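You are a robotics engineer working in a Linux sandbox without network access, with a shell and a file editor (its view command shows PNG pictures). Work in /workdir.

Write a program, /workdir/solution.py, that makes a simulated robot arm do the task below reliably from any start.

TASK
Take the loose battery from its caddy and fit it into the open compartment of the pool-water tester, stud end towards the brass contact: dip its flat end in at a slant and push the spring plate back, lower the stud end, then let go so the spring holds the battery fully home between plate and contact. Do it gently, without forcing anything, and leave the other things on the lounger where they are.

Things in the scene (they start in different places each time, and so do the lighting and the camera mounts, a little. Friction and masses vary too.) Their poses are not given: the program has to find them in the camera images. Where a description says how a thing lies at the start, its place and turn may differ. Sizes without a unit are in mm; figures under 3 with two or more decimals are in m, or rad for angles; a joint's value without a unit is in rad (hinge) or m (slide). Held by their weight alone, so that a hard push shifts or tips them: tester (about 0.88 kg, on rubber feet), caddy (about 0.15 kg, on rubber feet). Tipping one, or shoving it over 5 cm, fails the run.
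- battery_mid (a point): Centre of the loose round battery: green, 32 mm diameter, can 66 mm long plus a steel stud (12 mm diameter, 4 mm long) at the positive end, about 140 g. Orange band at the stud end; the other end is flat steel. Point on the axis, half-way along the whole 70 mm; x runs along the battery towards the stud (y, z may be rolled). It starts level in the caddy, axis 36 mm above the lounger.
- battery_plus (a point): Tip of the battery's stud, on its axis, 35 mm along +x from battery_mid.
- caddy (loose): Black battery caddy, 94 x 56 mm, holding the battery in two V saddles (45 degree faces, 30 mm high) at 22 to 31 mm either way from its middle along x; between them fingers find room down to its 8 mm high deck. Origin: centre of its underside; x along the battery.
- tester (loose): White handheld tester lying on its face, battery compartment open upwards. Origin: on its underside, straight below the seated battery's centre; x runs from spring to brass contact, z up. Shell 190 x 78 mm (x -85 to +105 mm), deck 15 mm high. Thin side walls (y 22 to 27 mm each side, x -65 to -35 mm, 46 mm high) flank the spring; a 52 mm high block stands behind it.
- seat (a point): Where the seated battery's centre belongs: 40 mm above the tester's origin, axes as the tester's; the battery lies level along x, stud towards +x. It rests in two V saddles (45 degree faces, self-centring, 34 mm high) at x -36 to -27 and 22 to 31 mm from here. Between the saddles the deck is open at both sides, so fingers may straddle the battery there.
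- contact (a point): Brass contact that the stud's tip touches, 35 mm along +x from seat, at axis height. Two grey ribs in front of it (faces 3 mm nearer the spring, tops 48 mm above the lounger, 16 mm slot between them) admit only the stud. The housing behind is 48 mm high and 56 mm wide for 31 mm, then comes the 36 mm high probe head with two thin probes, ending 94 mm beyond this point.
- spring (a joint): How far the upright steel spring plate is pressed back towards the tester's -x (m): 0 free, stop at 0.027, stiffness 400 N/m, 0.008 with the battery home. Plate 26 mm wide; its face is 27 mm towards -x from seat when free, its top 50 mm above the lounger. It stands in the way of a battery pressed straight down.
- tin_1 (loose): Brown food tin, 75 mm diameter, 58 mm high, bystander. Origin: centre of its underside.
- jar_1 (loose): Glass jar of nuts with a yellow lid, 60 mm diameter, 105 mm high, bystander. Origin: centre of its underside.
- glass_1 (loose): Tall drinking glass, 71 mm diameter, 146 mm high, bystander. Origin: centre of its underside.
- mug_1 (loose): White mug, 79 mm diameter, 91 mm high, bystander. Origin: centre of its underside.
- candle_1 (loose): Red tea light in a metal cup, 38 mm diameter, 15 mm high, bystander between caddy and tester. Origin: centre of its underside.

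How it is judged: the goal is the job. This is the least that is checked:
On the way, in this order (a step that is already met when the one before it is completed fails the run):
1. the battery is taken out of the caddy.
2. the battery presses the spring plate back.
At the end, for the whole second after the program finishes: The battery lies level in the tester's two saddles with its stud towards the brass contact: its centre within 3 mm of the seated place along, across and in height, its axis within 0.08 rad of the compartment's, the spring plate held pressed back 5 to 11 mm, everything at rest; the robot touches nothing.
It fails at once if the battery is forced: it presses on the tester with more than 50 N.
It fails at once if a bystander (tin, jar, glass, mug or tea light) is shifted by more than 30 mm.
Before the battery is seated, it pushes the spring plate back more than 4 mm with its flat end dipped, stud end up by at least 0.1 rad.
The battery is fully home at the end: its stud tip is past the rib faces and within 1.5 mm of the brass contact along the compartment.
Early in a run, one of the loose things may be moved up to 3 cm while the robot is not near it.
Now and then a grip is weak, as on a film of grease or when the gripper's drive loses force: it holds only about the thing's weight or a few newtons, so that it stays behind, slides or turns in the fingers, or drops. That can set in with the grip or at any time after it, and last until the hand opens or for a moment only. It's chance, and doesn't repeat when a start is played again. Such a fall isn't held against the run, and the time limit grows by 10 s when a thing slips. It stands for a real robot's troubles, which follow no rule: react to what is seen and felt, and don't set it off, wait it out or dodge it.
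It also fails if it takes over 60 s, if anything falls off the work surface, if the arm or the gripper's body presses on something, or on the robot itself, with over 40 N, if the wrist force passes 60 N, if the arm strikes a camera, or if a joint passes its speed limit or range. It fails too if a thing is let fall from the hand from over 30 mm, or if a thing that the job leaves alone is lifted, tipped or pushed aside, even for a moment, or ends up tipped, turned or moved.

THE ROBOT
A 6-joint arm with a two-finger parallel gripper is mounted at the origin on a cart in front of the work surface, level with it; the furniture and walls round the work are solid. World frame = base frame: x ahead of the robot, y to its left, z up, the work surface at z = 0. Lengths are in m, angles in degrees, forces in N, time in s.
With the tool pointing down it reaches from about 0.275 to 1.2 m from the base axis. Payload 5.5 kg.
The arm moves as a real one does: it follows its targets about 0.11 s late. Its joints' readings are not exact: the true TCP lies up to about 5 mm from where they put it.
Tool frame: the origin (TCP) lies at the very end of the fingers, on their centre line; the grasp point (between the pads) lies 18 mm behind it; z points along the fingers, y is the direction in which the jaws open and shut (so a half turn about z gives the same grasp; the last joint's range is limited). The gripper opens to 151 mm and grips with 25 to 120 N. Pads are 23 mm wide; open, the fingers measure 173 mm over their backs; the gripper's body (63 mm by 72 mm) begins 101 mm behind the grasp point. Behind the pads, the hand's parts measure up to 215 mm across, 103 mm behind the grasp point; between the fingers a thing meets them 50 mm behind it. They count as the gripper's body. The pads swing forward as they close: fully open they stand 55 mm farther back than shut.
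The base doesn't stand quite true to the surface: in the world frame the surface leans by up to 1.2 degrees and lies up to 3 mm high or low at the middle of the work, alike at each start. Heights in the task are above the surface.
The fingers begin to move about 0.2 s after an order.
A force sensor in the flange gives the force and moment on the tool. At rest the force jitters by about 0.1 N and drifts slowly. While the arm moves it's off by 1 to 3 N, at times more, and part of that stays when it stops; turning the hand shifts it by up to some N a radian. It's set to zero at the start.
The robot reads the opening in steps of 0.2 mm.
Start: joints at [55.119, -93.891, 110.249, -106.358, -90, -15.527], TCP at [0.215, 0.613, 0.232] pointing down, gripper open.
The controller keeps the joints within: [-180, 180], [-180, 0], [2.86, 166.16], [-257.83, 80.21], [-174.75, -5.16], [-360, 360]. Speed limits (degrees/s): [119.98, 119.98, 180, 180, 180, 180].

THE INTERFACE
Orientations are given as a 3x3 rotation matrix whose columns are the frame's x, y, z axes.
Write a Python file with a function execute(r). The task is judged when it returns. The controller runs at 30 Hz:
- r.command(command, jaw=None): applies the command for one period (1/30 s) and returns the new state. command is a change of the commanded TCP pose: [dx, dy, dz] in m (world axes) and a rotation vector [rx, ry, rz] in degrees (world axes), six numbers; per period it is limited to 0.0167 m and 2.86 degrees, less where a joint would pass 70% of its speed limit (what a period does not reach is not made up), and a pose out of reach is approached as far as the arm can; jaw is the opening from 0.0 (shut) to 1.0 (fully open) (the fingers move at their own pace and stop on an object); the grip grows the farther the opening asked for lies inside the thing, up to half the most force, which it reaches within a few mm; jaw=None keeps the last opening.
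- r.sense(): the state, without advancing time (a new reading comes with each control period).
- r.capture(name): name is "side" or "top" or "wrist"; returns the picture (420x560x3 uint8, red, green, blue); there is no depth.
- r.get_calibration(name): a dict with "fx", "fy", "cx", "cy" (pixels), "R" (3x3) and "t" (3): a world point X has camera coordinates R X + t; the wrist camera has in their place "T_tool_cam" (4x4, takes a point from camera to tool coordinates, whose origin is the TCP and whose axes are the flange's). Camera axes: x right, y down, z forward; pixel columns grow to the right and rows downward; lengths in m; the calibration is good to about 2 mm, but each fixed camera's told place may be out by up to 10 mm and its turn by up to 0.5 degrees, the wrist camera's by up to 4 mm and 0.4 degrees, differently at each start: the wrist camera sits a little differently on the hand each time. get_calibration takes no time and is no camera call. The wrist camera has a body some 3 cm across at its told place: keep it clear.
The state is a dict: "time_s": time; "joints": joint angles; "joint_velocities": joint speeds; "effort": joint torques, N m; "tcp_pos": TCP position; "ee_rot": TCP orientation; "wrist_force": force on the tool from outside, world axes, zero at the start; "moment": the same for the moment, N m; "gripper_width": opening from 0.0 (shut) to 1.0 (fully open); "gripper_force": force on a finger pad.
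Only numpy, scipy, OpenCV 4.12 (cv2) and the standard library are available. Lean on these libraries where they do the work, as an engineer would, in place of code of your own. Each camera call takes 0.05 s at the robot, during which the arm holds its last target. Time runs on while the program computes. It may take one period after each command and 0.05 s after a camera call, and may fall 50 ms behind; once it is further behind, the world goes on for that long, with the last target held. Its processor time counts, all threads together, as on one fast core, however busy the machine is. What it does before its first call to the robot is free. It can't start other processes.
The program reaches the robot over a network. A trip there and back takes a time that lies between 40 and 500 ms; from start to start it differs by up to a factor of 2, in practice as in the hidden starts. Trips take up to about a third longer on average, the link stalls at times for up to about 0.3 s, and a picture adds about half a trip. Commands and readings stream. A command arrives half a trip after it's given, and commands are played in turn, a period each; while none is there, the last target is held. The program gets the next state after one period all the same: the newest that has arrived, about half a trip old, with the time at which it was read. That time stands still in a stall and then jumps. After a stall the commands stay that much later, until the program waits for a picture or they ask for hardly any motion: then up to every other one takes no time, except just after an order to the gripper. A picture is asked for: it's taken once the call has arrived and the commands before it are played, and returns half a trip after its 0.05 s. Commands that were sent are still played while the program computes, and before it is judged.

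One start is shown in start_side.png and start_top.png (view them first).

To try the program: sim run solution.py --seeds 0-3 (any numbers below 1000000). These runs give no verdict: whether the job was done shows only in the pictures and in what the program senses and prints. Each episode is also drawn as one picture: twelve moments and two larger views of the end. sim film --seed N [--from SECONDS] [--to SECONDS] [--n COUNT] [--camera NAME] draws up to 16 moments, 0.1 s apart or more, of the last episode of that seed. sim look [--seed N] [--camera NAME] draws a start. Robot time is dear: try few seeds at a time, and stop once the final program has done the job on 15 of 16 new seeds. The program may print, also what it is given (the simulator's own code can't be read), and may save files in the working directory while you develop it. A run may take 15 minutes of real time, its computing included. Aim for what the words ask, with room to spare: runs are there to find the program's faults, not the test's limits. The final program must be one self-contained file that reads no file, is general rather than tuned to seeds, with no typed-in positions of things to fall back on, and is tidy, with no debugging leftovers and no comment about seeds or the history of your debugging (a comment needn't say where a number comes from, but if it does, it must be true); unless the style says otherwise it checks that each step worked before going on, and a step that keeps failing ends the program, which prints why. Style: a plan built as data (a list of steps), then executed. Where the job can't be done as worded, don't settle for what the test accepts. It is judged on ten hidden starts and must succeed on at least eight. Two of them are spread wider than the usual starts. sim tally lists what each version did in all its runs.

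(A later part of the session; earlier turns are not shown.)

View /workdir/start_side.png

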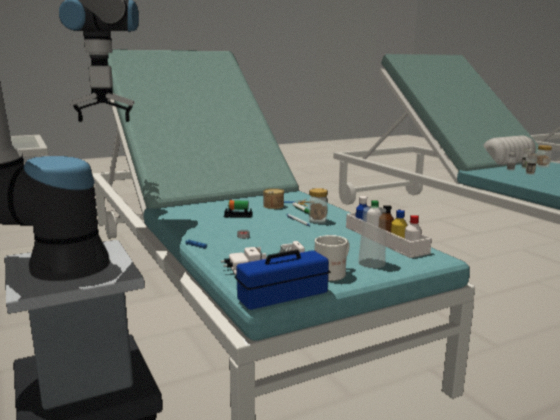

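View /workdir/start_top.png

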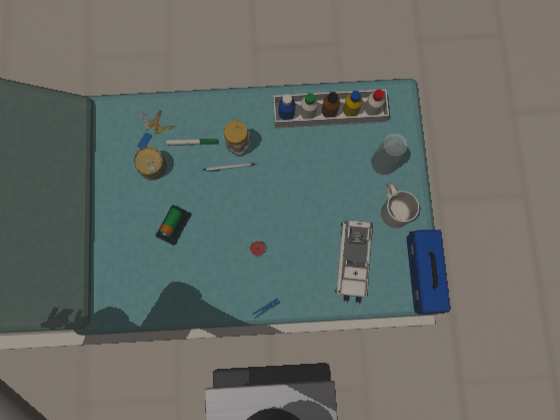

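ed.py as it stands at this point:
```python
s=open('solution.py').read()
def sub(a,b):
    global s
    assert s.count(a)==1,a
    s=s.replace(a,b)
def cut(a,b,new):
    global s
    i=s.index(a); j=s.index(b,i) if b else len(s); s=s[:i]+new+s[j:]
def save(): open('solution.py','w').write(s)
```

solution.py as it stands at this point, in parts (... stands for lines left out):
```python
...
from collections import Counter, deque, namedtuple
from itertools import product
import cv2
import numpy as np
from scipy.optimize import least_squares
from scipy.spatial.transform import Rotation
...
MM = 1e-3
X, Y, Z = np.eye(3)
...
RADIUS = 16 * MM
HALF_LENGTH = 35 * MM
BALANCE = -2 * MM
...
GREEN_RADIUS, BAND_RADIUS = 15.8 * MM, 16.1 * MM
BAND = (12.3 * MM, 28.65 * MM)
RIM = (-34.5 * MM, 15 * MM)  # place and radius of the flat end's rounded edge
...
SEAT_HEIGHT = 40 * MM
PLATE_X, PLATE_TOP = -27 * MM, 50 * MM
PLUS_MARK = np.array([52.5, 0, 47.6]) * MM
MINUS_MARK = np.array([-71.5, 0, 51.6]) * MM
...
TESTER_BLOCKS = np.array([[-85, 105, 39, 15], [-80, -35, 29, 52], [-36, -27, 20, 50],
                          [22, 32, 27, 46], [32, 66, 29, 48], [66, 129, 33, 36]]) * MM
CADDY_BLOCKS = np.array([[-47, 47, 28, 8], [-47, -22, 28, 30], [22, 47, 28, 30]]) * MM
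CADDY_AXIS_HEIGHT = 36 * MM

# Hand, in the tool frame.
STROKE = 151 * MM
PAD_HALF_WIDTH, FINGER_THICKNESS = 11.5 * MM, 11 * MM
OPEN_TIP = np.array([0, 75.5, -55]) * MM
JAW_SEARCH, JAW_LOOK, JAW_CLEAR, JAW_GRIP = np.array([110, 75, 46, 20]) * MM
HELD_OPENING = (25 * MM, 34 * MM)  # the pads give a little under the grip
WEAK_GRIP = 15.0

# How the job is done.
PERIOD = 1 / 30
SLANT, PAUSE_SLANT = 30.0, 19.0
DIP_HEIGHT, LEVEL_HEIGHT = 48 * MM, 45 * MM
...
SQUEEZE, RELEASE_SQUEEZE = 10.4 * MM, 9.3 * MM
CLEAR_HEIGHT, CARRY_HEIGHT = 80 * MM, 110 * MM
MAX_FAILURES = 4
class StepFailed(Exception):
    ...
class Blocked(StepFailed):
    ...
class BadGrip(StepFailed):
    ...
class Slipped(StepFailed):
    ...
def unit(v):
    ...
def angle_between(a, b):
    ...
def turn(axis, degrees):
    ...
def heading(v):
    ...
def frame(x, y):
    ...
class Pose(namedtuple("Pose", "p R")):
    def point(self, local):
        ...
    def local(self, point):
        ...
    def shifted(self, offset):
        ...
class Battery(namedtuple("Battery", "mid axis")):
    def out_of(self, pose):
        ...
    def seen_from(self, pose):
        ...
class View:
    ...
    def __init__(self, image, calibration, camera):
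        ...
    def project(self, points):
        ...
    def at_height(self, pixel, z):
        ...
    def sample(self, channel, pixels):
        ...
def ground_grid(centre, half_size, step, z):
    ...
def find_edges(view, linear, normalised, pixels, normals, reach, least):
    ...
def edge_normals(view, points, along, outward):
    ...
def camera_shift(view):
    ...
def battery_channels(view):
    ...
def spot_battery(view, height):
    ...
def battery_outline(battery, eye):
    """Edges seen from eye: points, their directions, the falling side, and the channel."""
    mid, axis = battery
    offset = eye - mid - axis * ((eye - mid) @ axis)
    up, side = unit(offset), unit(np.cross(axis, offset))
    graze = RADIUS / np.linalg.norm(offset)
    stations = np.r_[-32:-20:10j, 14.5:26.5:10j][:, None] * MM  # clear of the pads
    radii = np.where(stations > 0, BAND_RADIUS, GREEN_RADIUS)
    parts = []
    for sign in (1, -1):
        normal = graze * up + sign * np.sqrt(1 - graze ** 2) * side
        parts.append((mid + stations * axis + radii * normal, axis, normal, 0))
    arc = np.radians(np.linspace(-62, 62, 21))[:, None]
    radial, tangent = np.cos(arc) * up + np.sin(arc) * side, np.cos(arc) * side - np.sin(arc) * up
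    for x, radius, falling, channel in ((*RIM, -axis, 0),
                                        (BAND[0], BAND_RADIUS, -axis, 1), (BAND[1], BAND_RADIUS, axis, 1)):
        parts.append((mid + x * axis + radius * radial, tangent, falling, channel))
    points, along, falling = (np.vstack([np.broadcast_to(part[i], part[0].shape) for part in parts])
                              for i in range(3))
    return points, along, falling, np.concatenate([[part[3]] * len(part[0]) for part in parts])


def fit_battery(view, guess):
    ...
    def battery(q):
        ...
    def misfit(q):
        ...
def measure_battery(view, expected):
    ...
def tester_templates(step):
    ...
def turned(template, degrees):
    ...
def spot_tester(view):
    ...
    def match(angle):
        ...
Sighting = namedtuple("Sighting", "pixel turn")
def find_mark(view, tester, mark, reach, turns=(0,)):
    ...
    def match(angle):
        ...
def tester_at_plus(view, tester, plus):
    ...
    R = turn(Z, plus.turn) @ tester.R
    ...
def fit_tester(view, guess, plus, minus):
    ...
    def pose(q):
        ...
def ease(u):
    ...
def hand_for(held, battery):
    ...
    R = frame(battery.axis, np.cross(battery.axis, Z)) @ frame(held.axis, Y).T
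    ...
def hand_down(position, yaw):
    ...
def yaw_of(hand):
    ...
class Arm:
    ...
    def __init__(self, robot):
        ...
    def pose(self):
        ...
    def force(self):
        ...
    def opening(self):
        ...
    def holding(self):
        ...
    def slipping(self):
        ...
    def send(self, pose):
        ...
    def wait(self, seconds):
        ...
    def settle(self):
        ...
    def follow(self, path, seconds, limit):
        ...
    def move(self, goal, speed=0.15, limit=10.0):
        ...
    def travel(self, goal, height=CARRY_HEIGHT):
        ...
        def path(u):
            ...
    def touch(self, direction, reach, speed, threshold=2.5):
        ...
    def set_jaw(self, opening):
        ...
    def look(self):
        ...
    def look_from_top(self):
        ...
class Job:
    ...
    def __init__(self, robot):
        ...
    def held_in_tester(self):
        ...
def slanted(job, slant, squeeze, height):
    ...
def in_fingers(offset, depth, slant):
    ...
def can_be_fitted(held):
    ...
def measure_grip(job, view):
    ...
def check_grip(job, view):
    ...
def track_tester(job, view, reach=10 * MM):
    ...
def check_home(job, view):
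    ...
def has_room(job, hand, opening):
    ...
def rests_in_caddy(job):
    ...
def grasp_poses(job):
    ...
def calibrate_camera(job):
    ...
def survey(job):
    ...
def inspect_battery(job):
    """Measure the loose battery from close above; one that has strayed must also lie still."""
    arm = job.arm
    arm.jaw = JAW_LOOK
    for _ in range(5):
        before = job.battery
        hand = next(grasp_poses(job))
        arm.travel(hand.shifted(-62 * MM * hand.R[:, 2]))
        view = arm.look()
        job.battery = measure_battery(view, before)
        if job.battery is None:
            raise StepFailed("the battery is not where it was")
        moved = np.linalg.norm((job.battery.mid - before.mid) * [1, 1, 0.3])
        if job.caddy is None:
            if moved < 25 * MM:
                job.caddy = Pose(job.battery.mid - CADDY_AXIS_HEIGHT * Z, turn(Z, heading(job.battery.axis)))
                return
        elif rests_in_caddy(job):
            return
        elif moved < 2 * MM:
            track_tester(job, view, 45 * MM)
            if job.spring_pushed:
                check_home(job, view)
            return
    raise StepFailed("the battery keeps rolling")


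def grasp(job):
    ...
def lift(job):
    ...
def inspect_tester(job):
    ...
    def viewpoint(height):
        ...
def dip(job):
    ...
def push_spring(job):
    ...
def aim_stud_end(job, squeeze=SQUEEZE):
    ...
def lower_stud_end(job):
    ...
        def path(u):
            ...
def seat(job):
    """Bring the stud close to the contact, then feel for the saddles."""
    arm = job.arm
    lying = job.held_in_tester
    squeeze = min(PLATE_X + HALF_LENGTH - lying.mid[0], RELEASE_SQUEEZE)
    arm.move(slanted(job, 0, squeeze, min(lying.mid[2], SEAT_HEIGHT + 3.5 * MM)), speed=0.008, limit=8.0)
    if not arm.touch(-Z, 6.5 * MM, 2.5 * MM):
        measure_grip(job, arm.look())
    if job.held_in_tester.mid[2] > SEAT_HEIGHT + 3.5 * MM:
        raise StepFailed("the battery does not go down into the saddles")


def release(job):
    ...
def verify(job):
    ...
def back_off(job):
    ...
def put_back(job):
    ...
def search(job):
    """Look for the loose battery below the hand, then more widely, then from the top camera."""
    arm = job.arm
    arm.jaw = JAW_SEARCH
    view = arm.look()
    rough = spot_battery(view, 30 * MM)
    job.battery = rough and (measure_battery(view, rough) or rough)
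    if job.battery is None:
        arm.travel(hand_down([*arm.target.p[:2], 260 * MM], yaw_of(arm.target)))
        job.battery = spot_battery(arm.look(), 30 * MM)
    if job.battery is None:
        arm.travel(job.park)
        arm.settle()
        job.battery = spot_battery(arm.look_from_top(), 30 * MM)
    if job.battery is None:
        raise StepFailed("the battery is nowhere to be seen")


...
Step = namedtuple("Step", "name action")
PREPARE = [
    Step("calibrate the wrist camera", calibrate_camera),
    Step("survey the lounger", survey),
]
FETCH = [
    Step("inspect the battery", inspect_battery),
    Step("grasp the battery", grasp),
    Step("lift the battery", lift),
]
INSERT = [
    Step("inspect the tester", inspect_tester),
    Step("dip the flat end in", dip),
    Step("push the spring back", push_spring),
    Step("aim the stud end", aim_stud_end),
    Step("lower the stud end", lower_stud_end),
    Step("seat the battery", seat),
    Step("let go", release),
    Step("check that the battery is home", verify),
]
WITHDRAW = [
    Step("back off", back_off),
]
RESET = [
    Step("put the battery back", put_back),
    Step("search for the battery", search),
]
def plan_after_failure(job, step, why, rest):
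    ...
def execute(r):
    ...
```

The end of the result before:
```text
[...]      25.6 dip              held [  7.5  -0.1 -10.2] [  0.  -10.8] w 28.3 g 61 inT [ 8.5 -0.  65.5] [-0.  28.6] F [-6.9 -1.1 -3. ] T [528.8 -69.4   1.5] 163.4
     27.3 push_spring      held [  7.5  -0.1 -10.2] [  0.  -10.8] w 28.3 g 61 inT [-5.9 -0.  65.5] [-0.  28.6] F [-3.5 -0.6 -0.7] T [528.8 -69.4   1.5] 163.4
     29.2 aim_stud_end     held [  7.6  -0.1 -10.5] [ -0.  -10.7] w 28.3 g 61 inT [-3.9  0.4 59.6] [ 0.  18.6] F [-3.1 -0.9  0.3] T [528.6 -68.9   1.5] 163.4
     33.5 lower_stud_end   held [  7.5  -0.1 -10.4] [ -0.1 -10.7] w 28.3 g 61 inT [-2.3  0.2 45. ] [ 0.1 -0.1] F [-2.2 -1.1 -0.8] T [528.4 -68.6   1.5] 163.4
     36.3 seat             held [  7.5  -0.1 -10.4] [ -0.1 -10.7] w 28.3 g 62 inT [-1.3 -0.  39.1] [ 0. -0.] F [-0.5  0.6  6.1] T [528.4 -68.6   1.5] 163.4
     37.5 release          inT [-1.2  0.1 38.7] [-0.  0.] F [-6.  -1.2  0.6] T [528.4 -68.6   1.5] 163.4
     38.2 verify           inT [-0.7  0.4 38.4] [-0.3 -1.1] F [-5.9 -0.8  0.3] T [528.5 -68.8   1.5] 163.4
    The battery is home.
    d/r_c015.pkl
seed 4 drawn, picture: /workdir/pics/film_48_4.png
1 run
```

```bash
cd /workdir; python3 - <<'E'
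from ed import *
sub("graze = RADIUS / np.linalg.norm(offset)","graze = RADIUS / max(np.linalg.norm(offset), RADIUS)")
sub("JAW_SEARCH, JAW_LOOK, JAW_CLEAR, JAW_GRIP = np.array([110, 75, 46, 20]) * MM","JAW_LOOK, JAW_CLEAR, JAW_GRIP = 75 * MM, 46 * MM, 20 * MM")
sub("arm.jaw = JAW_SEARCH","arm.jaw = JAW_LOOK")
sub('''    if job.held_in_tester.mid[2] > SEAT_HEIGHT + 3.5 * MM:
        raise StepFailed("the battery does not go down into the saddles")
''','''    excess = job.held_in_tester.mid[2] - SEAT_HEIGHT
    if excess > 3.5 * MM:
        raise StepFailed("the battery does not go down into the saddles")
    job.tester = job.tester.shifted(excess * Z)  # touch tells the height better than sight
''')
sub('''    job.tester = job.tester.shifted(excess * Z)  # touch''','''    if felt:
        job.tester = job.tester.shifted(excess * Z)  # touch''')
sub("    if not arm.touch(-Z, 6.5 * MM, 2.5 * MM):\n","    felt = arm.touch(-Z, 6.5 * MM, 2.5 * MM)\n    if not felt:\n")
save()
E
cat solution.py harness.py > dev.py; sim run dev.py --seeds 7-13 | grep -e '^seed.*:' -e peaks -e could -e verify -e home -e Giv -e 'lower_' -e ' seat' -e Warn -e Err | cut -c1-180; sed -n '270,900p' solution.py
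```

```text
seed 7: ran (28.57 s, 0.12 s of it while the program computed)
  peaks (forces smoothed over 0.04 s; joint_speed as a share of its limit): {'wrist_N': 12.17, 'joint_speed': 0.53}
     23.4 lower_stud_end   held [ -0.3  -0.  -14.2] [-0.2  1.3] w 28.3 g 66 inT [-1.7  0.2 45.2] [-0.   0.2] F [ 8.4 -0.2 -0.2] T [493.1 178.6  -1.6] 169.0
     25.3 seat             held [ -0.3  -0.  -14.2] [-0.2  1.3] w 28.5 g 67 inT [-1.1 -0.  40.5] [ 0. -0.] F [10.7  0.6  6.3] T [493.1 178.6  -0.3] 169.0
     27.2 verify           inT [-0.2 -0.  39.8] [-0.  -0.7] F [ 4.6 -0.2 -0.4] T [493.  178.5  -0.3] 169.0
    The battery is home.
seed 8: ran (27.82 s, 0.13 s of it while the program computed)
  peaks (forces smoothed over 0.04 s; joint_speed as a share of its limit): {'wrist_N': 14.92, 'joint_speed': 0.5}
     21.6 lower_stud_end   held [  2.4  -0.  -17.3] [-0.   0.5] w 29.0 g 61 inT [-2.4 -0.1 45.1] [0.  0.1] F [-7.7 -3.  -0.4] T [ 544.8 -188.4    2. ] -168.8
     24.4 seat             held [  2.4  -0.  -17.3] [-0.   0.5] w 29.0 g 62 inT [-1.3  0.  40.4] [ 0. -0.] F [-4.9 -4.9  8.9] T [ 544.8 -188.4    1. ] -168.8
     26.4 verify           inT [ 0.  -0.1 40.5] [-0.  -0.1] F [-11.6  -3.2  -0.1] T [ 545.  -188.5    1. ] -168.8
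    The battery is home.
seed 9: ran (28.62 s, 0.18 s of it while the program computed)
  peaks (forces smoothed over 0.04 s; joint_speed as a share of its limit): {'wrist_N': 9.99, 'joint_speed': 0.62}
     22.9 lower_stud_end   held [  2.2  -0.  -20.4] [-0.  -0.8] w 29.2 g 61 inT [-2.3  0.1 44.5] [ 0.  -0.4] F [ 7.4 -5.4 -0.9] T [464.9 167.3  -0.2] -168.9
     25.5 seat             held [  2.2  -0.  -20.4] [-0.  -0.8] w 29.2 g 61 inT [-1.3  0.  40.6] [-0. -0.] F [ 9.4 -3.5  5.6] T [464.9 167.3  -1.1] -168.9
     27.2 verify           inT [-0.4  0.2 39.3] [-0.2 -0.8] F [ 3.9 -5.  -0.2] T [464.9 167.2  -1.1] -168.9
    The battery is home.
seed 10: ran (29.91 s, 0.19 s of it while the program computed)
  peaks (forces smoothed over 0.04 s; joint_speed as a share of its limit): {'wrist_N': 11.19, 'joint_speed': 0.29}
     24.1 lower_stud_end   held [  1.9  -0.1 -17.6] [-0.1  0.5] w 29.0 g 61 inT [-2.5  0.3 44.6] [ 0.  -0.3] F [ 1.4  2.6 -0.9] T [ 484.4 -274.9    1.7] 166.1
     26.6 seat             held [  1.9  -0.1 -17.6] [-0.1  0.5] w 29.0 g 61 inT [-1.3  0.  40.5] [0. 0.] F [1.8 4.6 3.9] T [ 484.4 -274.9    1.4] 166.1
     28.5 verify           inT [-0.2  0.2 39.4] [-0.2 -0.4] F [-3.   2.5 -0.1] T [ 484.5 -275.4    1.4] 166.1
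    The battery is home.
seed 11: ran (26.7 s, 0.21 s of it while the program computed)
  peaks (forces smoothed over 0.04 s; joint_speed as a share of its limit): {'wrist_N': 11.9, 'joint_speed': 0.47}
     21.4 lower_stud_end   held [  2.1   0.  -16.8] [0.1 0.8] w 29.0 g 61 inT [-2.1 -0.2 45. ] [-0.1  0. ] F [ 1.8 -2.8 -0.5] T [ 571.7 -207.     1.5] 160.9
     23.7 seat             held [  2.1   0.  -16.8] [0.1 0.8] w 29.0 g 61 inT [-1.3 -0.  40.5] [0. 0.] F [ 4.3 -3.4  6.8] T [ 571.7 -207.     1.4] 160.9
     25.4 verify           inT [ 0.1 -0.  40.3] [ 0.  -0.3] F [-2.5 -2.4 -0.3] T [ 571.7 -206.9    1.4] 160.9
    The battery is home.
seed 12: ran (27.52 s, 0.24 s of it while the program computed)
  peaks (forces smoothed over 0.04 s; joint_speed as a share of its limit): {'wrist_N': 10.75, 'joint_speed': 0.37}
     22.5 lower_stud_end   held [  2.1  -0.1 -16.9] [0.1 0.7] w 29.0 g 61 inT [-1.9  0.6 44.7] [-0.  -0.2] F [ 1.6  0.5 -0.7] T [565.9 183.5  -0.5] 167.1
     24.5 seat             held [  2.1  -0.1 -16.9] [0.1 0.7] w 29.0 g 61 inT [-1.3  0.  40.7] [0. 0.] F [2.4 3.6 4.3] T [565.9 183.5  -0.2] 167.1
     26.2 verify           inT [-0.4  0.2 39.1] [-0.4 -1. ] F [-2.   0.4  0.1] T [566.  183.1  -0.2] 167.1
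    The battery is home.
seed 13: ran (28.55 s, 0.17 s of it while the program computed)
  peaks (forces smoothed over 0.04 s; joint_speed as a share of its limit): {'wrist_N': 12.84, 'joint_speed': 0.36}
     22.8 lower_stud_end   held [  2.4  -0.  -18.6] [-0.  -0.2] w 29.0 g 61 inT [-1.2  0.3 45.8] [0.  0.5] F [-1.1  3.2 -0.7] T [487.6 177.3  -0.9] 170.4
     25.4 seat             held [  2.4  -0.  -18.6] [-0.  -0.2] w 29.0 g 62 inT [-0.6 -0.  40.6] [-0. -0.] F [2.4 5.9 8.5] T [487.6 177.3  -0.5] 170.4
     27.2 verify           inT [ 0.2  0.1 40.3] [-0.2 -0.1] F [-4.5  3.  -0.3] T [487.5 177.3  -0.5] 170.4
    The battery is home.
seed 7 drawn, picture: /workdir/pics/film_55_7.png
seed 8 drawn, picture: /workdir/pics/film_55_8.png
seed 9 drawn, picture: /workdir/pics/film_55_9.png
seed 10 drawn, picture: /workdir/pics/film_55_10.png
seed 11 drawn, picture: /workdir/pics/film_55_11.png
seed 12 drawn, picture: /workdir/pics/film_55_12.png
seed 13 drawn, picture: /workdir/pics/film_55_13.png
        points, along, falling, channel = battery_outline(battery(q), view.camera.p)
        pixels, normals = edge_normals(view, points, along, falling)
        edges, found = np.zeros_like(pixels), np.zeros(len(pixels), bool)
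        for i, pair in enumerate(channels):
            own = channel == i
            edges[own], found[own] = find_edges(view, *pair, pixels[own], normals[own], reach, 0.07)
        fit = least_squares(misfit, q, loss="soft_l1", f_scale=reach / 8, max_nfev=6, xtol=1e-3)
        q = fit.x
    return (np.abs(fit.fun[:-5]) < 1).sum() / len(found), battery(q)


def measure_battery(view, expected):
    """Pose of the battery in a close picture, even if it is not as expected; or None."""
    support, battery = fit_battery(view, expected)
    for slant, rise in ((0, 0), (35, 15), (-35, 15), (0, 30), (55, 15), (0, -15)):
        rough = support < 0.8 and spot_battery(view, expected.mid[2] + rise * MM)
        if rough:
            guess = Battery(rough.mid, turn(np.cross(rough.axis, Z), slant) @ rough.axis)
            support, battery = max((support, battery), fit_battery(view, guess), key=lambda fit: fit[0])
    if np.linalg.norm(battery.mid - expected.mid) > 6 * MM:
        support, battery = fit_battery(view, battery)
    return battery if support > 0.6 else None


def tester_templates(step):
    """The tester from above: shell against lounger, and white parts against the grey deck."""
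    x, y = (ground_grid((0, 0), 125 * MM, step, 0)[..., i] / MM for i in (0, 1))
    shell = (x > -85) & (x < 105) & (abs(y) < 39)
    margin = (x > -97) & (x < 117) & (abs(y) < 51) & ~shell
    deck = (x > -62) & (x < 33) & (abs(y) < 26)
    head = (x > 37) & (x < 100) & (abs(y) < 28)
    return (np.float32(shell / shell.sum() - margin / margin.sum()) / 2,
            np.float32(head / head.sum() - deck / deck.sum()))


def turned(template, degrees):
    """A plan-view template turned about its middle."""
    rows, columns = template.shape
    rotation = cv2.getRotationMatrix2D((columns // 2, rows // 2), -float(degrees), 1)
    return cv2.warpAffine(template, rotation, (columns, rows))


def spot_tester(view):
    """Rough pose by template matching on a plan view of all that the arm can reach ahead."""
    step = 3 * MM
    r, g, b = cv2.split(cv2.GaussianBlur(view.image, (0, 0), 1))
    total = r + g + b + 30
    colour = (np.maximum(np.maximum(r, g), b) - np.minimum(np.minimum(r, g), b)) / total
    teal = np.clip(((np.minimum(g, b) - r) / total - 0.02) / 0.04, 0, 1)
    neutral = np.where(colour < 0.09, 1 - 2 * teal, -1).astype(np.float32)
    grid = ground_grid((0.6, 0), 0.51, step, 20 * MM)
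    plans = [view.sample(channel, view.project(grid)) for channel in (neutral, np.log(total))]
    templates = tester_templates(step)
    half = len(templates[0]) // 2

    def match(angle):
        shape, shading = (cv2.matchTemplate(plan, turned(template, angle), cv2.TM_CCORR)
                          for plan, template in zip(plans, templates))
        _, peak, _, (column, row) = cv2.minMaxLoc(shape + 0.2 * np.clip(shading, -0.5, 0.5))
        return peak, angle, row, column

    rough = max(map(match, range(0, 360, 10)))[1]
    score, angle, row, column = max(map(match, rough + np.arange(-4, 5, 2)))
    if score < 0.5:
        raise StepFailed("the tester is not to be seen from the top")
    return Pose(grid[row + half, column + half] * [1, 1, 0], turn(Z, angle))


Sighting = namedtuple("Sighting", "pixel turn")


def find_mark(view, tester, mark, reach, turns=(0,)):
    """The tester's black plus or minus sign, sought near its expected place; or None."""
    step = 0.4 * MM
    grid = tester.point(mark + ground_grid((0, 0), reach + 12 * MM, step, 0))
    patch = view.sample(view.image.mean(2), view.project(grid))
    paper = cv2.morphologyEx(cv2.GaussianBlur(patch, (0, 0), 1.2), cv2.MORPH_CLOSE,
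                             cv2.getStructuringElement(cv2.MORPH_ELLIPSE, (17, 17)))
    ink = np.clip(1 - patch / (paper + 1), 0, 1)
    x, y = (ground_grid((0, 0), 8 * MM, step, 0)[..., i] / MM for i in (0, 1))
    bar = (abs(x) < 1.4) & (abs(y) < 6.1)
    upright = np.float32(bar | bar.T if mark is PLUS_MARK else bar[:, 10:-10])

    def match(angle):
        template = cv2.GaussianBlur(turned(upright, angle), (0, 0), 1.2)
        _, peak, _, (column, row) = cv2.minMaxLoc(cv2.matchTemplate(ink, template, cv2.TM_CCOEFF_NORMED))
        return peak, angle, row, column

    score, angle, row, column = max(map(match, turns))
    if score < 0.82:
        return None
    sign = turned(upright, angle) > 0.5
    box = np.s_[row:row + sign.shape[0], column:column + sign.shape[1]]
    near = cv2.dilate(np.uint8(sign), np.ones((5, 5)))
    weight = np.clip(ink[box] / np.percentile(ink[box][sign], 75) - 0.3, 0, 0.4) * near
    return Sighting(view.project(np.tensordot(weight, grid[box], 2) / weight.sum()), angle)


def tester_at_plus(view, tester, plus):
    """The tester slid and turned on the lounger so that its plus sign is as sighted."""
    R = turn(Z, plus.turn) @ tester.R
    return Pose(view.at_height(plus.pixel, tester.point(PLUS_MARK)[2]) - R @ PLUS_MARK, R)


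def fit_tester(view, guess, plus, minus):
    """Pose of the level tester from its two signs; their known distance gives the height."""
    def pose(q):
        return Pose(guess.p + q[:3] * MM, turn(Z, q[3]) @ guess.R)

    marks, pixels = np.array([PLUS_MARK, MINUS_MARK]), np.array([plus.pixel, minus.pixel])
    tester = pose(least_squares(lambda q: (view.project(pose(q).point(marks)) - pixels).ravel(), np.zeros(4)).x)
    if abs(tester.p[2]) > 15 * MM:
        raise StepFailed("the tester's signs do not agree with its size")
    return tester


# -------------------------------------------------------------------- motion

def ease(u):
    return (1 - np.cos(np.pi * np.clip(u, 0, 1))) / 2


def hand_for(held, battery):
    """Hand pose that puts the held battery (tool frame) at a place, jaws moving level."""
    R = frame(battery.axis, np.cross(battery.axis, Z)) @ frame(held.axis, Y).T
    return Pose(battery.mid - R @ held.mid, R)


def hand_down(position, yaw):
    return Pose(np.array(position), turn(Z, yaw) @ np.diag([1.0, -1.0, -1.0]))


def yaw_of(hand):
    return heading(np.cross(Z, hand.R[:, 1]))


class Arm:
    """Streams smooth, force-guarded motions and takes pictures at rest."""

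    def __init__(self, robot):
        self.robot = robot
        self.state = robot.sense()
        self.target = self.pose
        self.jaw = STROKE
        self.grip = None  # the opening on the held battery
        self.wrist = robot.get_calibration("wrist")
        mount = np.array(self.wrist["T_tool_cam"])
        self.mount = Pose(mount[:3, 3], mount[:3, :3])

    @property
    def pose(self):
        return Pose(np.array(self.state["tcp_pos"]), np.array(self.state["ee_rot"]))

    @property
    def force(self):
        return np.array(self.state["wrist_force"])

    @property
    def opening(self):
        return self.state["gripper_width"] * STROKE

    @property
    def holding(self):
        return self.grip is not None

    @property
    def slipping(self):
        """The opening changes as soon as the grip slackens or the battery moves along the pads."""
        return self.holding and abs(self.opening - self.grip) > 0.55 * MM

    def send(self, pose):
        spin = Rotation.from_matrix(pose.R @ self.target.R.T).as_rotvec(degrees=True)
        self.state = self.robot.command(np.append(pose.p - self.target.p, spin), self.jaw / STROKE)
        self.target = pose
        if self.holding and self.opening < HELD_OPENING[0]:
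            self.grip = None
            self.move(self.pose.shifted(2 * MM * Z), speed=0.3, limit=None)
            raise StepFailed("the battery has left the fingers")

    def wait(self, seconds):
        """Hold still; returns the mean force meanwhile."""
        forces = []
        for _ in range(round(seconds / PERIOD)):
            self.send(self.target)
            forces.append(self.force)
        return np.mean(forces, axis=0)

    def settle(self):
        """Wait until the arm has caught up with its target, or has stopped short of it."""
        for tick in range(90):
            self.send(self.target)
            miss = np.linalg.norm(self.pose.p - self.target.p)
            still = np.abs(self.state["joint_velocities"]).max() < 0.5
            if still and (miss < 0.7 * MM and tick > 2 or tick > 35):
                break
        if miss > 2 * MM:
            self.target = self.pose

    def follow(self, path, seconds, limit):
        """Run along path(0..1); a sudden force, or a slip low down, backs the hand off and fails.

        Only changes of force count, as the sensor's zero shifts when the hand turns.
        """
        ticks = max(int(np.ceil(seconds / PERIOD)), 4)
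        recent = deque([(self.pose, self.force)], maxlen=8)
        wary = path(1).p[2] < min(self.target.p[2] + 5 * MM, CLEAR_HEIGHT - MM)
        for tick in range(1, ticks + 1):
            self.send(path(tick / ticks))
            blocked = limit and np.linalg.norm(self.force - recent[0][1]) > limit
            slipping = limit and wary and self.slipping
            if blocked or slipping:
                self.move(recent[len(recent) // 2][0], speed=0.3, limit=None)
                raise Slipped("the battery slips") if slipping else Blocked("the hand met something")
            recent.append((self.pose, self.force))

    def move(self, goal, speed=0.15, limit=10.0):
        """Straight move with the given top speed."""
        start = self.target
        spin = Rotation.from_matrix(goal.R @ start.R.T).as_rotvec()
        seconds = np.pi / 2 * max(np.linalg.norm(goal.p - start.p) / speed, np.linalg.norm(spin) / min(15 * speed, 0.8))
        self.follow(lambda u: Pose(start.p + ease(u) * (goal.p - start.p),
                                   Rotation.from_rotvec(ease(u) * spin).as_matrix() @ start.R), seconds, limit)

    def travel(self, goal, height=CARRY_HEIGHT):
        """Move across the lounger, rising first and descending last."""
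        start = self.target
        swing = (yaw_of(goal) - yaw_of(start) + 180) % 360 - 180
        last_joint = self.state["joints"][5] + heading(goal.p) - heading(start.p) - swing
        if abs(last_joint) > 330:
< truncated lines 279-310 >
...d(min(travelled, reach) * direction))
            forces.append((rest - self.force) @ direction)
            if min(forces) > threshold:
                self.move(start.shifted((self.pose.p + sag - start.p) @ direction * direction), limit=None)
                return True
        return False

    def set_jaw(self, opening):
        """Order an opening and wait until the fingers have reached it or stopped on something."""
        self.jaw, self.grip = opening, None
        before, recent = self.opening, []
        for _ in range(60):
            self.send(self.target)
            recent = recent[-5:] + [self.opening]
            stopped = len(recent) > 5 and np.ptp(recent) < 0.3 * MM and abs(self.opening - before) > 2 * MM
            if abs(self.opening - opening) < MM or stopped and self.state["gripper_force"] > 0:
                break

    def look(self):
        self.settle()
        image = self.robot.capture("wrist")
        self.state = self.robot.sense()
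        return View(image, self.wrist, Pose(self.pose.point(self.mount.p), self.pose.R @ self.mount.R))

    def look_from_top(self):
        calibration = self.robot.get_calibration("top")
        R, t = np.array(calibration["R"]), np.array(calibration["t"])
        return View(self.robot.capture("top"), calibration, Pose(-R.T @ t, R.T))


# --------------------------------------------------------------------- steps

class Job:
    """What is known so far."""

    def __init__(self, robot):
        self.arm = Arm(robot)
        self.park = self.arm.pose
        self.tester = None
        self.caddy = None
        self.battery = None  # in the world, as last seen lying loose
        self.held = None     # in the tool frame, while it is in the fingers
        self.tries_with_grip = 0
        self.spring_pushed = False
        self.home = False

    @property
    def held_in_tester(self):
        return self.held.out_of(self.arm.pose).seen_from(self.tester)


def slanted(job, slant, squeeze, height):
    """Hand pose for the battery stud-up by slant, flat end at height, plate pushed back by squeeze."""
    axis = turn(Y, -slant) @ X
    flat = np.array([PLATE_X - squeeze + (PLATE_TOP - height) * np.tan(np.radians(slant)), 0, height])
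    return hand_for(job.held, Battery(flat + HALF_LENGTH * axis, axis).out_of(job.tester))


def in_fingers(offset, depth, slant):
    """A held battery: its middle offset towards the stud, its axis depth behind the fingertips."""
    return Battery(turn(Y, slant) @ [offset, 0, -depth], turn(Y, slant) @ X)


def can_be_fitted(held):
    """Whether the fingers, holding the battery so, will fit between the tester's saddles."""
    along, _, depth = held.mid
    return -5 * MM < along < 11 * MM and -24 * MM < depth < -5 * MM and angle_between(held.axis, X) < 14


def measure_grip(job, view):
    """Measure the battery in the fingers; returns how far either end has slipped since last time."""
    arm = job.arm
    seen = measure_battery(view, job.held.out_of(arm.pose))
    arm.grip = arm.opening
    if seen is None:
        raise BadGrip("the battery cannot be made out in the fingers")
    before, job.held = job.held, seen.seen_from(arm.pose)
    shift, swing = job.held.mid - before.mid, HALF_LENGTH * (job.held.axis - before.axis)
    return max(np.linalg.norm(shift + swing), np.linalg.norm(shift - swing))


def check_grip(job, view):
    """As measure_grip, but fails unless the battery is held well enough to be fitted."""
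    slip = measure_grip(job, view)
    if not can_be_fitted(job.held):
        raise BadGrip("the battery sits badly in the fingers")
    if job.arm.state["gripper_force"] < WEAK_GRIP:
        raise BadGrip("the grip has gone weak")
    return slip


def track_tester(job, view, reach=10 * MM):
    """Refresh the tester's place by its plus sign; returns how far it has slid."""
    plus = find_mark(view, job.tester, PLUS_MARK, reach)
    before = job.tester
    if plus:
        job.tester = tester_at_plus(view, before, plus)
    return np.linalg.norm(job.tester.p - before.p)


def check_home(job, view):
    """Note whether the loose battery, just measured in this view, lies seated in the tester."""
    track_tester(job, view)
    lying = job.battery.seen_from(job.tester)
    miss = np.abs(lying.mid - SEAT_HEIGHT * Z)
    job.home = (miss < np.array([1.5, 2.5, 3.0]) * MM).all() and angle_between(lying.axis, X) < 4


def has_room(job, hand, opening):
    """Whether the fingers stay clear of tester and caddy, from this opening up to JAW_CLEAR."""
    across = np.linspace(opening / 2, JAW_CLEAR / 2 + FINGER_THICKNESS, 4)
    fingers = hand.point(np.array(list(product(np.linspace(-1, 1, 7) * PAD_HALF_WIDTH, np.r_[across, -across],
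                                               np.array([0, -8, -16]) * MM))))
    for thing, blocks in ((job.tester, TESTER_BLOCKS), (job.caddy, CADDY_BLOCKS)):
        x, y, z = thing.local(fingers).T[..., None]
        low, high, half_width, top = (blocks + np.array([-1, 1, 1, 1]) * MM).T
        if ((x > low) & (x < high) & (abs(y) < half_width) & (z < top)).any():
            return False
    return True


def rests_in_caddy(job):
    lying = job.battery.seen_from(job.caddy)
    miss = np.abs(lying.mid - CADDY_AXIS_HEIGHT * Z)
    return (miss < np.array([10, 4, 5]) * MM).all() and angle_between(lying.axis, X) < 5


def grasp_poses(job):
    """Hand poses for gripping the loose battery, the deepest and most central first."""
    slant = np.degrees(np.arcsin(job.battery.axis[2]))
    depths = (12, 9, 6.5, 4) if job.battery.mid[2] < 29 * MM else (18, 12, 9, 6.5, 4)
    options = []
    for offset, depth, skew in product((0, 3, -3, 7, -6, 10, 14, -10), depths, (0, 11, -11, 22, -22)):
        if abs(slant - skew) < 37:
            held = in_fingers(offset * MM - BALANCE, depth * MM, skew)
            cost = 100 * (not can_be_fitted(held)) + abs(offset) - 0.8 * depth + 0.3 * abs(skew)
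            options.append((cost, held))
    if not options:
        raise StepFailed("the battery stands on end")
    return (hand_for(held, job.battery) for _, held in sorted(options, key=lambda option: option[0]))


def calibrate_camera(job):
    arm = job.arm
    shift = camera_shift(View(arm.robot.capture("wrist"), arm.wrist, arm.mount))
    arm.mount = arm.mount.shifted(shift)


def survey(job):
    view = job.arm.look_from_top()
    job.tester = spot_tester(view)
    job.battery = spot_battery(view, CADDY_AXIS_HEIGHT)
    if job.battery is None:
        raise StepFailed("the battery is not to be seen from the top")


def inspect_battery(job):
    """Measure the loose battery from close above; one that has strayed must also lie still."""
    arm = job.arm
    arm.jaw = JAW_LOOK
    for _ in range(5):
        before = job.battery
        hand = next(grasp_poses(job))
        arm.travel(hand.shifted(-62 * MM * hand.R[:, 2]))
        view = arm.look()
        job.battery = measure_battery(view, before)
        if job.battery is None:
            raise StepFailed("the battery is not where it was")
        moved = np.linalg.norm((job.battery.mid - before.mid) * [1, 1, 0.3])
        if job.caddy is None:
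            if moved < 25 * MM:
                job.caddy = Pose(job.battery.mid - CADDY_AXIS_HEIGHT * Z, turn(Z, heading(job.battery.axis)))
                return
        elif rests_in_caddy(job):
            return
        elif moved < 2 * MM:
            track_tester(job, view, 45 * MM)
            if job.spring_pushed:
                check_home(job, view)
            return
    raise StepFailed("the battery keeps rolling")


def grasp(job):
    arm = job.arm
    goal = next((hand for hand in grasp_poses(job) if has_room(job, hand, 2 * RADIUS)), None)
    if goal is None:
        raise StepFailed("there is no room for the fingers beside the battery")
    approach = goal.R[:, 2]
    arm.jaw = JAW_CLEAR
    arm.move(goal.shifted(-42 * MM * approach))
    if rests_in_caddy(job):
        arm.move(goal, speed=0.07)
    else:
        arm.move(goal.shifted(-10 * MM * approach), speed=0.05)
        arm.touch(approach, 10 * MM, 5 * MM)
    arm.settle()
    arm.set_jaw(JAW_GRIP)
    if not HELD_OPENING[0] < arm.opening < HELD_OPENING[1]:
        raise StepFailed("the fingers did not close on the battery")
    arm.grip, job.held = arm.opening, job.battery.seen_from(arm.pose)
    job.tries_with_grip = 0


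def lift(job):
    arm = job.arm
    arm.move(arm.target.shifted(30 * MM * Z), speed=0.08, limit=25.0)
    check_grip(job, arm.look())


def inspect_tester(job):
    """Measure tester and held battery together, the minus sign showing just behind the flat end."""
    arm = job.arm

    def viewpoint(height):
        axis = job.tester.R @ turn(Y, -SLANT) @ X
        hand = hand_for(job.held, Battery(job.tester.p + height * Z, axis))
        gap = job.held.mid - (HALF_LENGTH + 8 * MM) * job.held.axis - RADIUS * Z
        gap[1] = -0.5 * arm.mount.p[1]  # the line of sight must also pass between the finger links
        ray, minus = hand.R @ (gap - arm.mount.p), job.tester.point(MINUS_MARK)
        gap = hand.point(gap)
        return hand.shifted(minus - gap - ray * (minus[2] - gap[2]) / ray[2])

    placed = False
    for _ in range(5):
        arm.travel(viewpoint(100 * MM) if placed else viewpoint(122 * MM).shifted(-30 * MM * job.tester.R[:, 0]))
        view = arm.look()
        check_grip(job, view)
        plus = find_mark(view, job.tester, PLUS_MARK, (15 if placed else 60) * MM, range(-24, 25, 6))
        if plus is None:
            if not placed:
                job.tester = job.tester.shifted(-20 * MM * job.tester.R[:, 0])
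            placed = False
            continue
        job.tester = tester_at_plus(view, job.tester, plus if abs(plus.turn) > 6 else plus._replace(turn=0))
        minus = placed and find_mark(view, job.tester, MINUS_MARK, 20 * MM, (-6, 0, 6))
        if minus:
            job.tester = fit_tester(view, job.tester, plus, minus)
            if np.linalg.norm((viewpoint(100 * MM).p - arm.pose.p)[:2]) < 6 * MM:
                return
        placed = True
    raise StepFailed("the tester's signs are not to be seen")


def dip(job):
    entry = slanted(job, SLANT, -4 * MM, DIP_HEIGHT)
    job.arm.move(entry.shifted(22 * MM * Z), speed=0.07)
    job.arm.move(entry, speed=0.03, limit=7.0)


def push_spring(job):
    arm = job.arm
    arm.settle()
    rest = arm.wait(0.15)
    arm.move(slanted(job, SLANT, SQUEEZE, DIP_HEIGHT), speed=0.022, limit=7.0)
    arm.settle()
    if (arm.wait(0.15) - rest) @ job.tester.R[:, 0] < 1.2:
        raise StepFailed("the spring does not push back")
    job.spring_pushed = True


def aim_stud_end(job, squeeze=SQUEEZE):
    """Pause with the stud end just above the ribs, and make up for any sliding so far."""
    for _ in range(3):
        job.arm.move(slanted(job, PAUSE_SLANT, squeeze, DIP_HEIGHT), speed=0.015, limit=7.0)
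        view = job.arm.look()
        slip, slide = check_grip(job, view), track_tester(job, view)
        if slip > 6 * MM:
            raise BadGrip("the spring pushes the battery through the fingers")
        if slip < 3 * MM and slide < 1.5 * MM:
            return
    raise StepFailed("the battery or the tester keeps sliding")


def lower_stud_end(job):
    """Pivot about the flat end; a stud end that lands on the ribs is raised and aimed again."""
    arm = job.arm
    for retry in range(3):
        squeeze = SQUEEZE + 0.8 * MM * retry
        if retry:
            arm.move(arm.target.shifted(4 * MM * Z), speed=0.02, limit=None)
            aim_stud_end(job, squeeze)

        def path(u):
            s = (u + ease(u)) / 2
            return slanted(job, PAUSE_SLANT * (1 - s), squeeze - 0.4 * MM * s,
                           DIP_HEIGHT + s * (LEVEL_HEIGHT - DIP_HEIGHT))

        arm.move(path(0), speed=0.008)
        try:
            arm.follow(path, 2.8, limit=5.0)
            break
        except Slipped:
            break
        except Blocked:
            continue
    else:
        raise StepFailed("the stud end keeps landing on the ribs")
    view = arm.look()
    check_grip(job, view)
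    track_tester(job, view)
    lying = job.held_in_tester
    if angle_between(lying.axis, X) > 5 or lying.mid[0] > 1.5 * MM:
        raise StepFailed("the stud end did not go down in front of the contact")


def seat(job):
    """Bring the stud close to the contact, then feel for the saddles."""
    arm = job.arm
    lying = job.held_in_tester
    squeeze = min(PLATE_X + HALF_LENGTH - lying.mid[0], RELEASE_SQUEEZE)
    arm.move(slanted(job, 0, squeeze, min(lying.mid[2], SEAT_HEIGHT + 3.5 * MM)), speed=0.008, limit=8.0)
    felt = arm.touch(-Z, 6.5 * MM, 2.5 * MM)
    if not felt:
        measure_grip(job, arm.look())
    excess = job.held_in_tester.mid[2] - SEAT_HEIGHT
    if excess > 3.5 * MM:
        raise StepFailed("the battery does not go down into the saddles")
    if felt:
        job.tester = job.tester.shifted(excess * Z)  # touch tells the height better than sight


def release(job):
    arm = job.arm
    job.battery = job.held.out_of(arm.pose)
    arm.set_jaw(JAW_CLEAR)
    if arm.opening < JAW_CLEAR - 3 * MM:
        raise StepFailed("the fingers did not open")
    arm.move(arm.target.shifted(45 * MM * Z), speed=0.1)


def verify(job):
    view = job.arm.look()
    job.battery = measure_battery(view, job.battery)
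    if job.battery is None:
        raise StepFailed("the battery is not to be seen in the tester")
    check_home(job, view)
    if not job.home:
        raise StepFailed("the battery is not fully home")


def back_off(job):
    """Straight up, clear of the tester's top."""
    arm = job.arm
    if not arm.holding and arm.jaw < JAW_CLEAR:
        arm.set_jaw(JAW_CLEAR)
    arm.move(arm.target.shifted(max(CLEAR_HEIGHT - arm.target.p[2], 0) * Z), speed=0.07, limit=None)


def put_back(job):
    """Lay a battery that is still in the fingers into the caddy, to be gripped afresh."""
    arm = job.arm
    if not arm.holding:
        return
    axis = job.caddy.R[:, 0]
    arm.travel(hand_down([*job.caddy.p[:2], CLEAR_HEIGHT + 10 * MM], heading(axis)), CLEAR_HEIGHT + 10 * MM)
    try:
        measure_grip(job, arm.look())
        doubt = 3 * MM
    except BadGrip:  # its outline is lost when it has turned end-on to the camera
        job.held, doubt = in_fingers(10 * MM, 5 * MM, 65), 10 * MM
    slant = np.degrees(np.arctan2(-job.held.axis[2], job.held.axis[0]))
    left_over = slant - np.clip(slant, -35, 35)
    lying = turn(job.caddy.R[:, 1], -left_over) @ axis
    height = CADDY_AXIS_HEIGHT + HALF_LENGTH * abs(lying[2]) / 2
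    goals = [hand_for(job.held, Battery(job.caddy.point(np.array([overhang * MM, 0, height])), lying))
             for overhang in (0, 3, -3, 6, -6, 9, 14, -12)]
    goal = next((hand for hand in goals if has_room(job, hand, HELD_OPENING[0])), goals[0])
    arm.move(goal.shifted((doubt + 25 * MM) * Z))
    arm.move(goal.shifted(doubt * Z), speed=0.04)
    arm.touch(-Z, 2 * doubt, 4 * MM)
```

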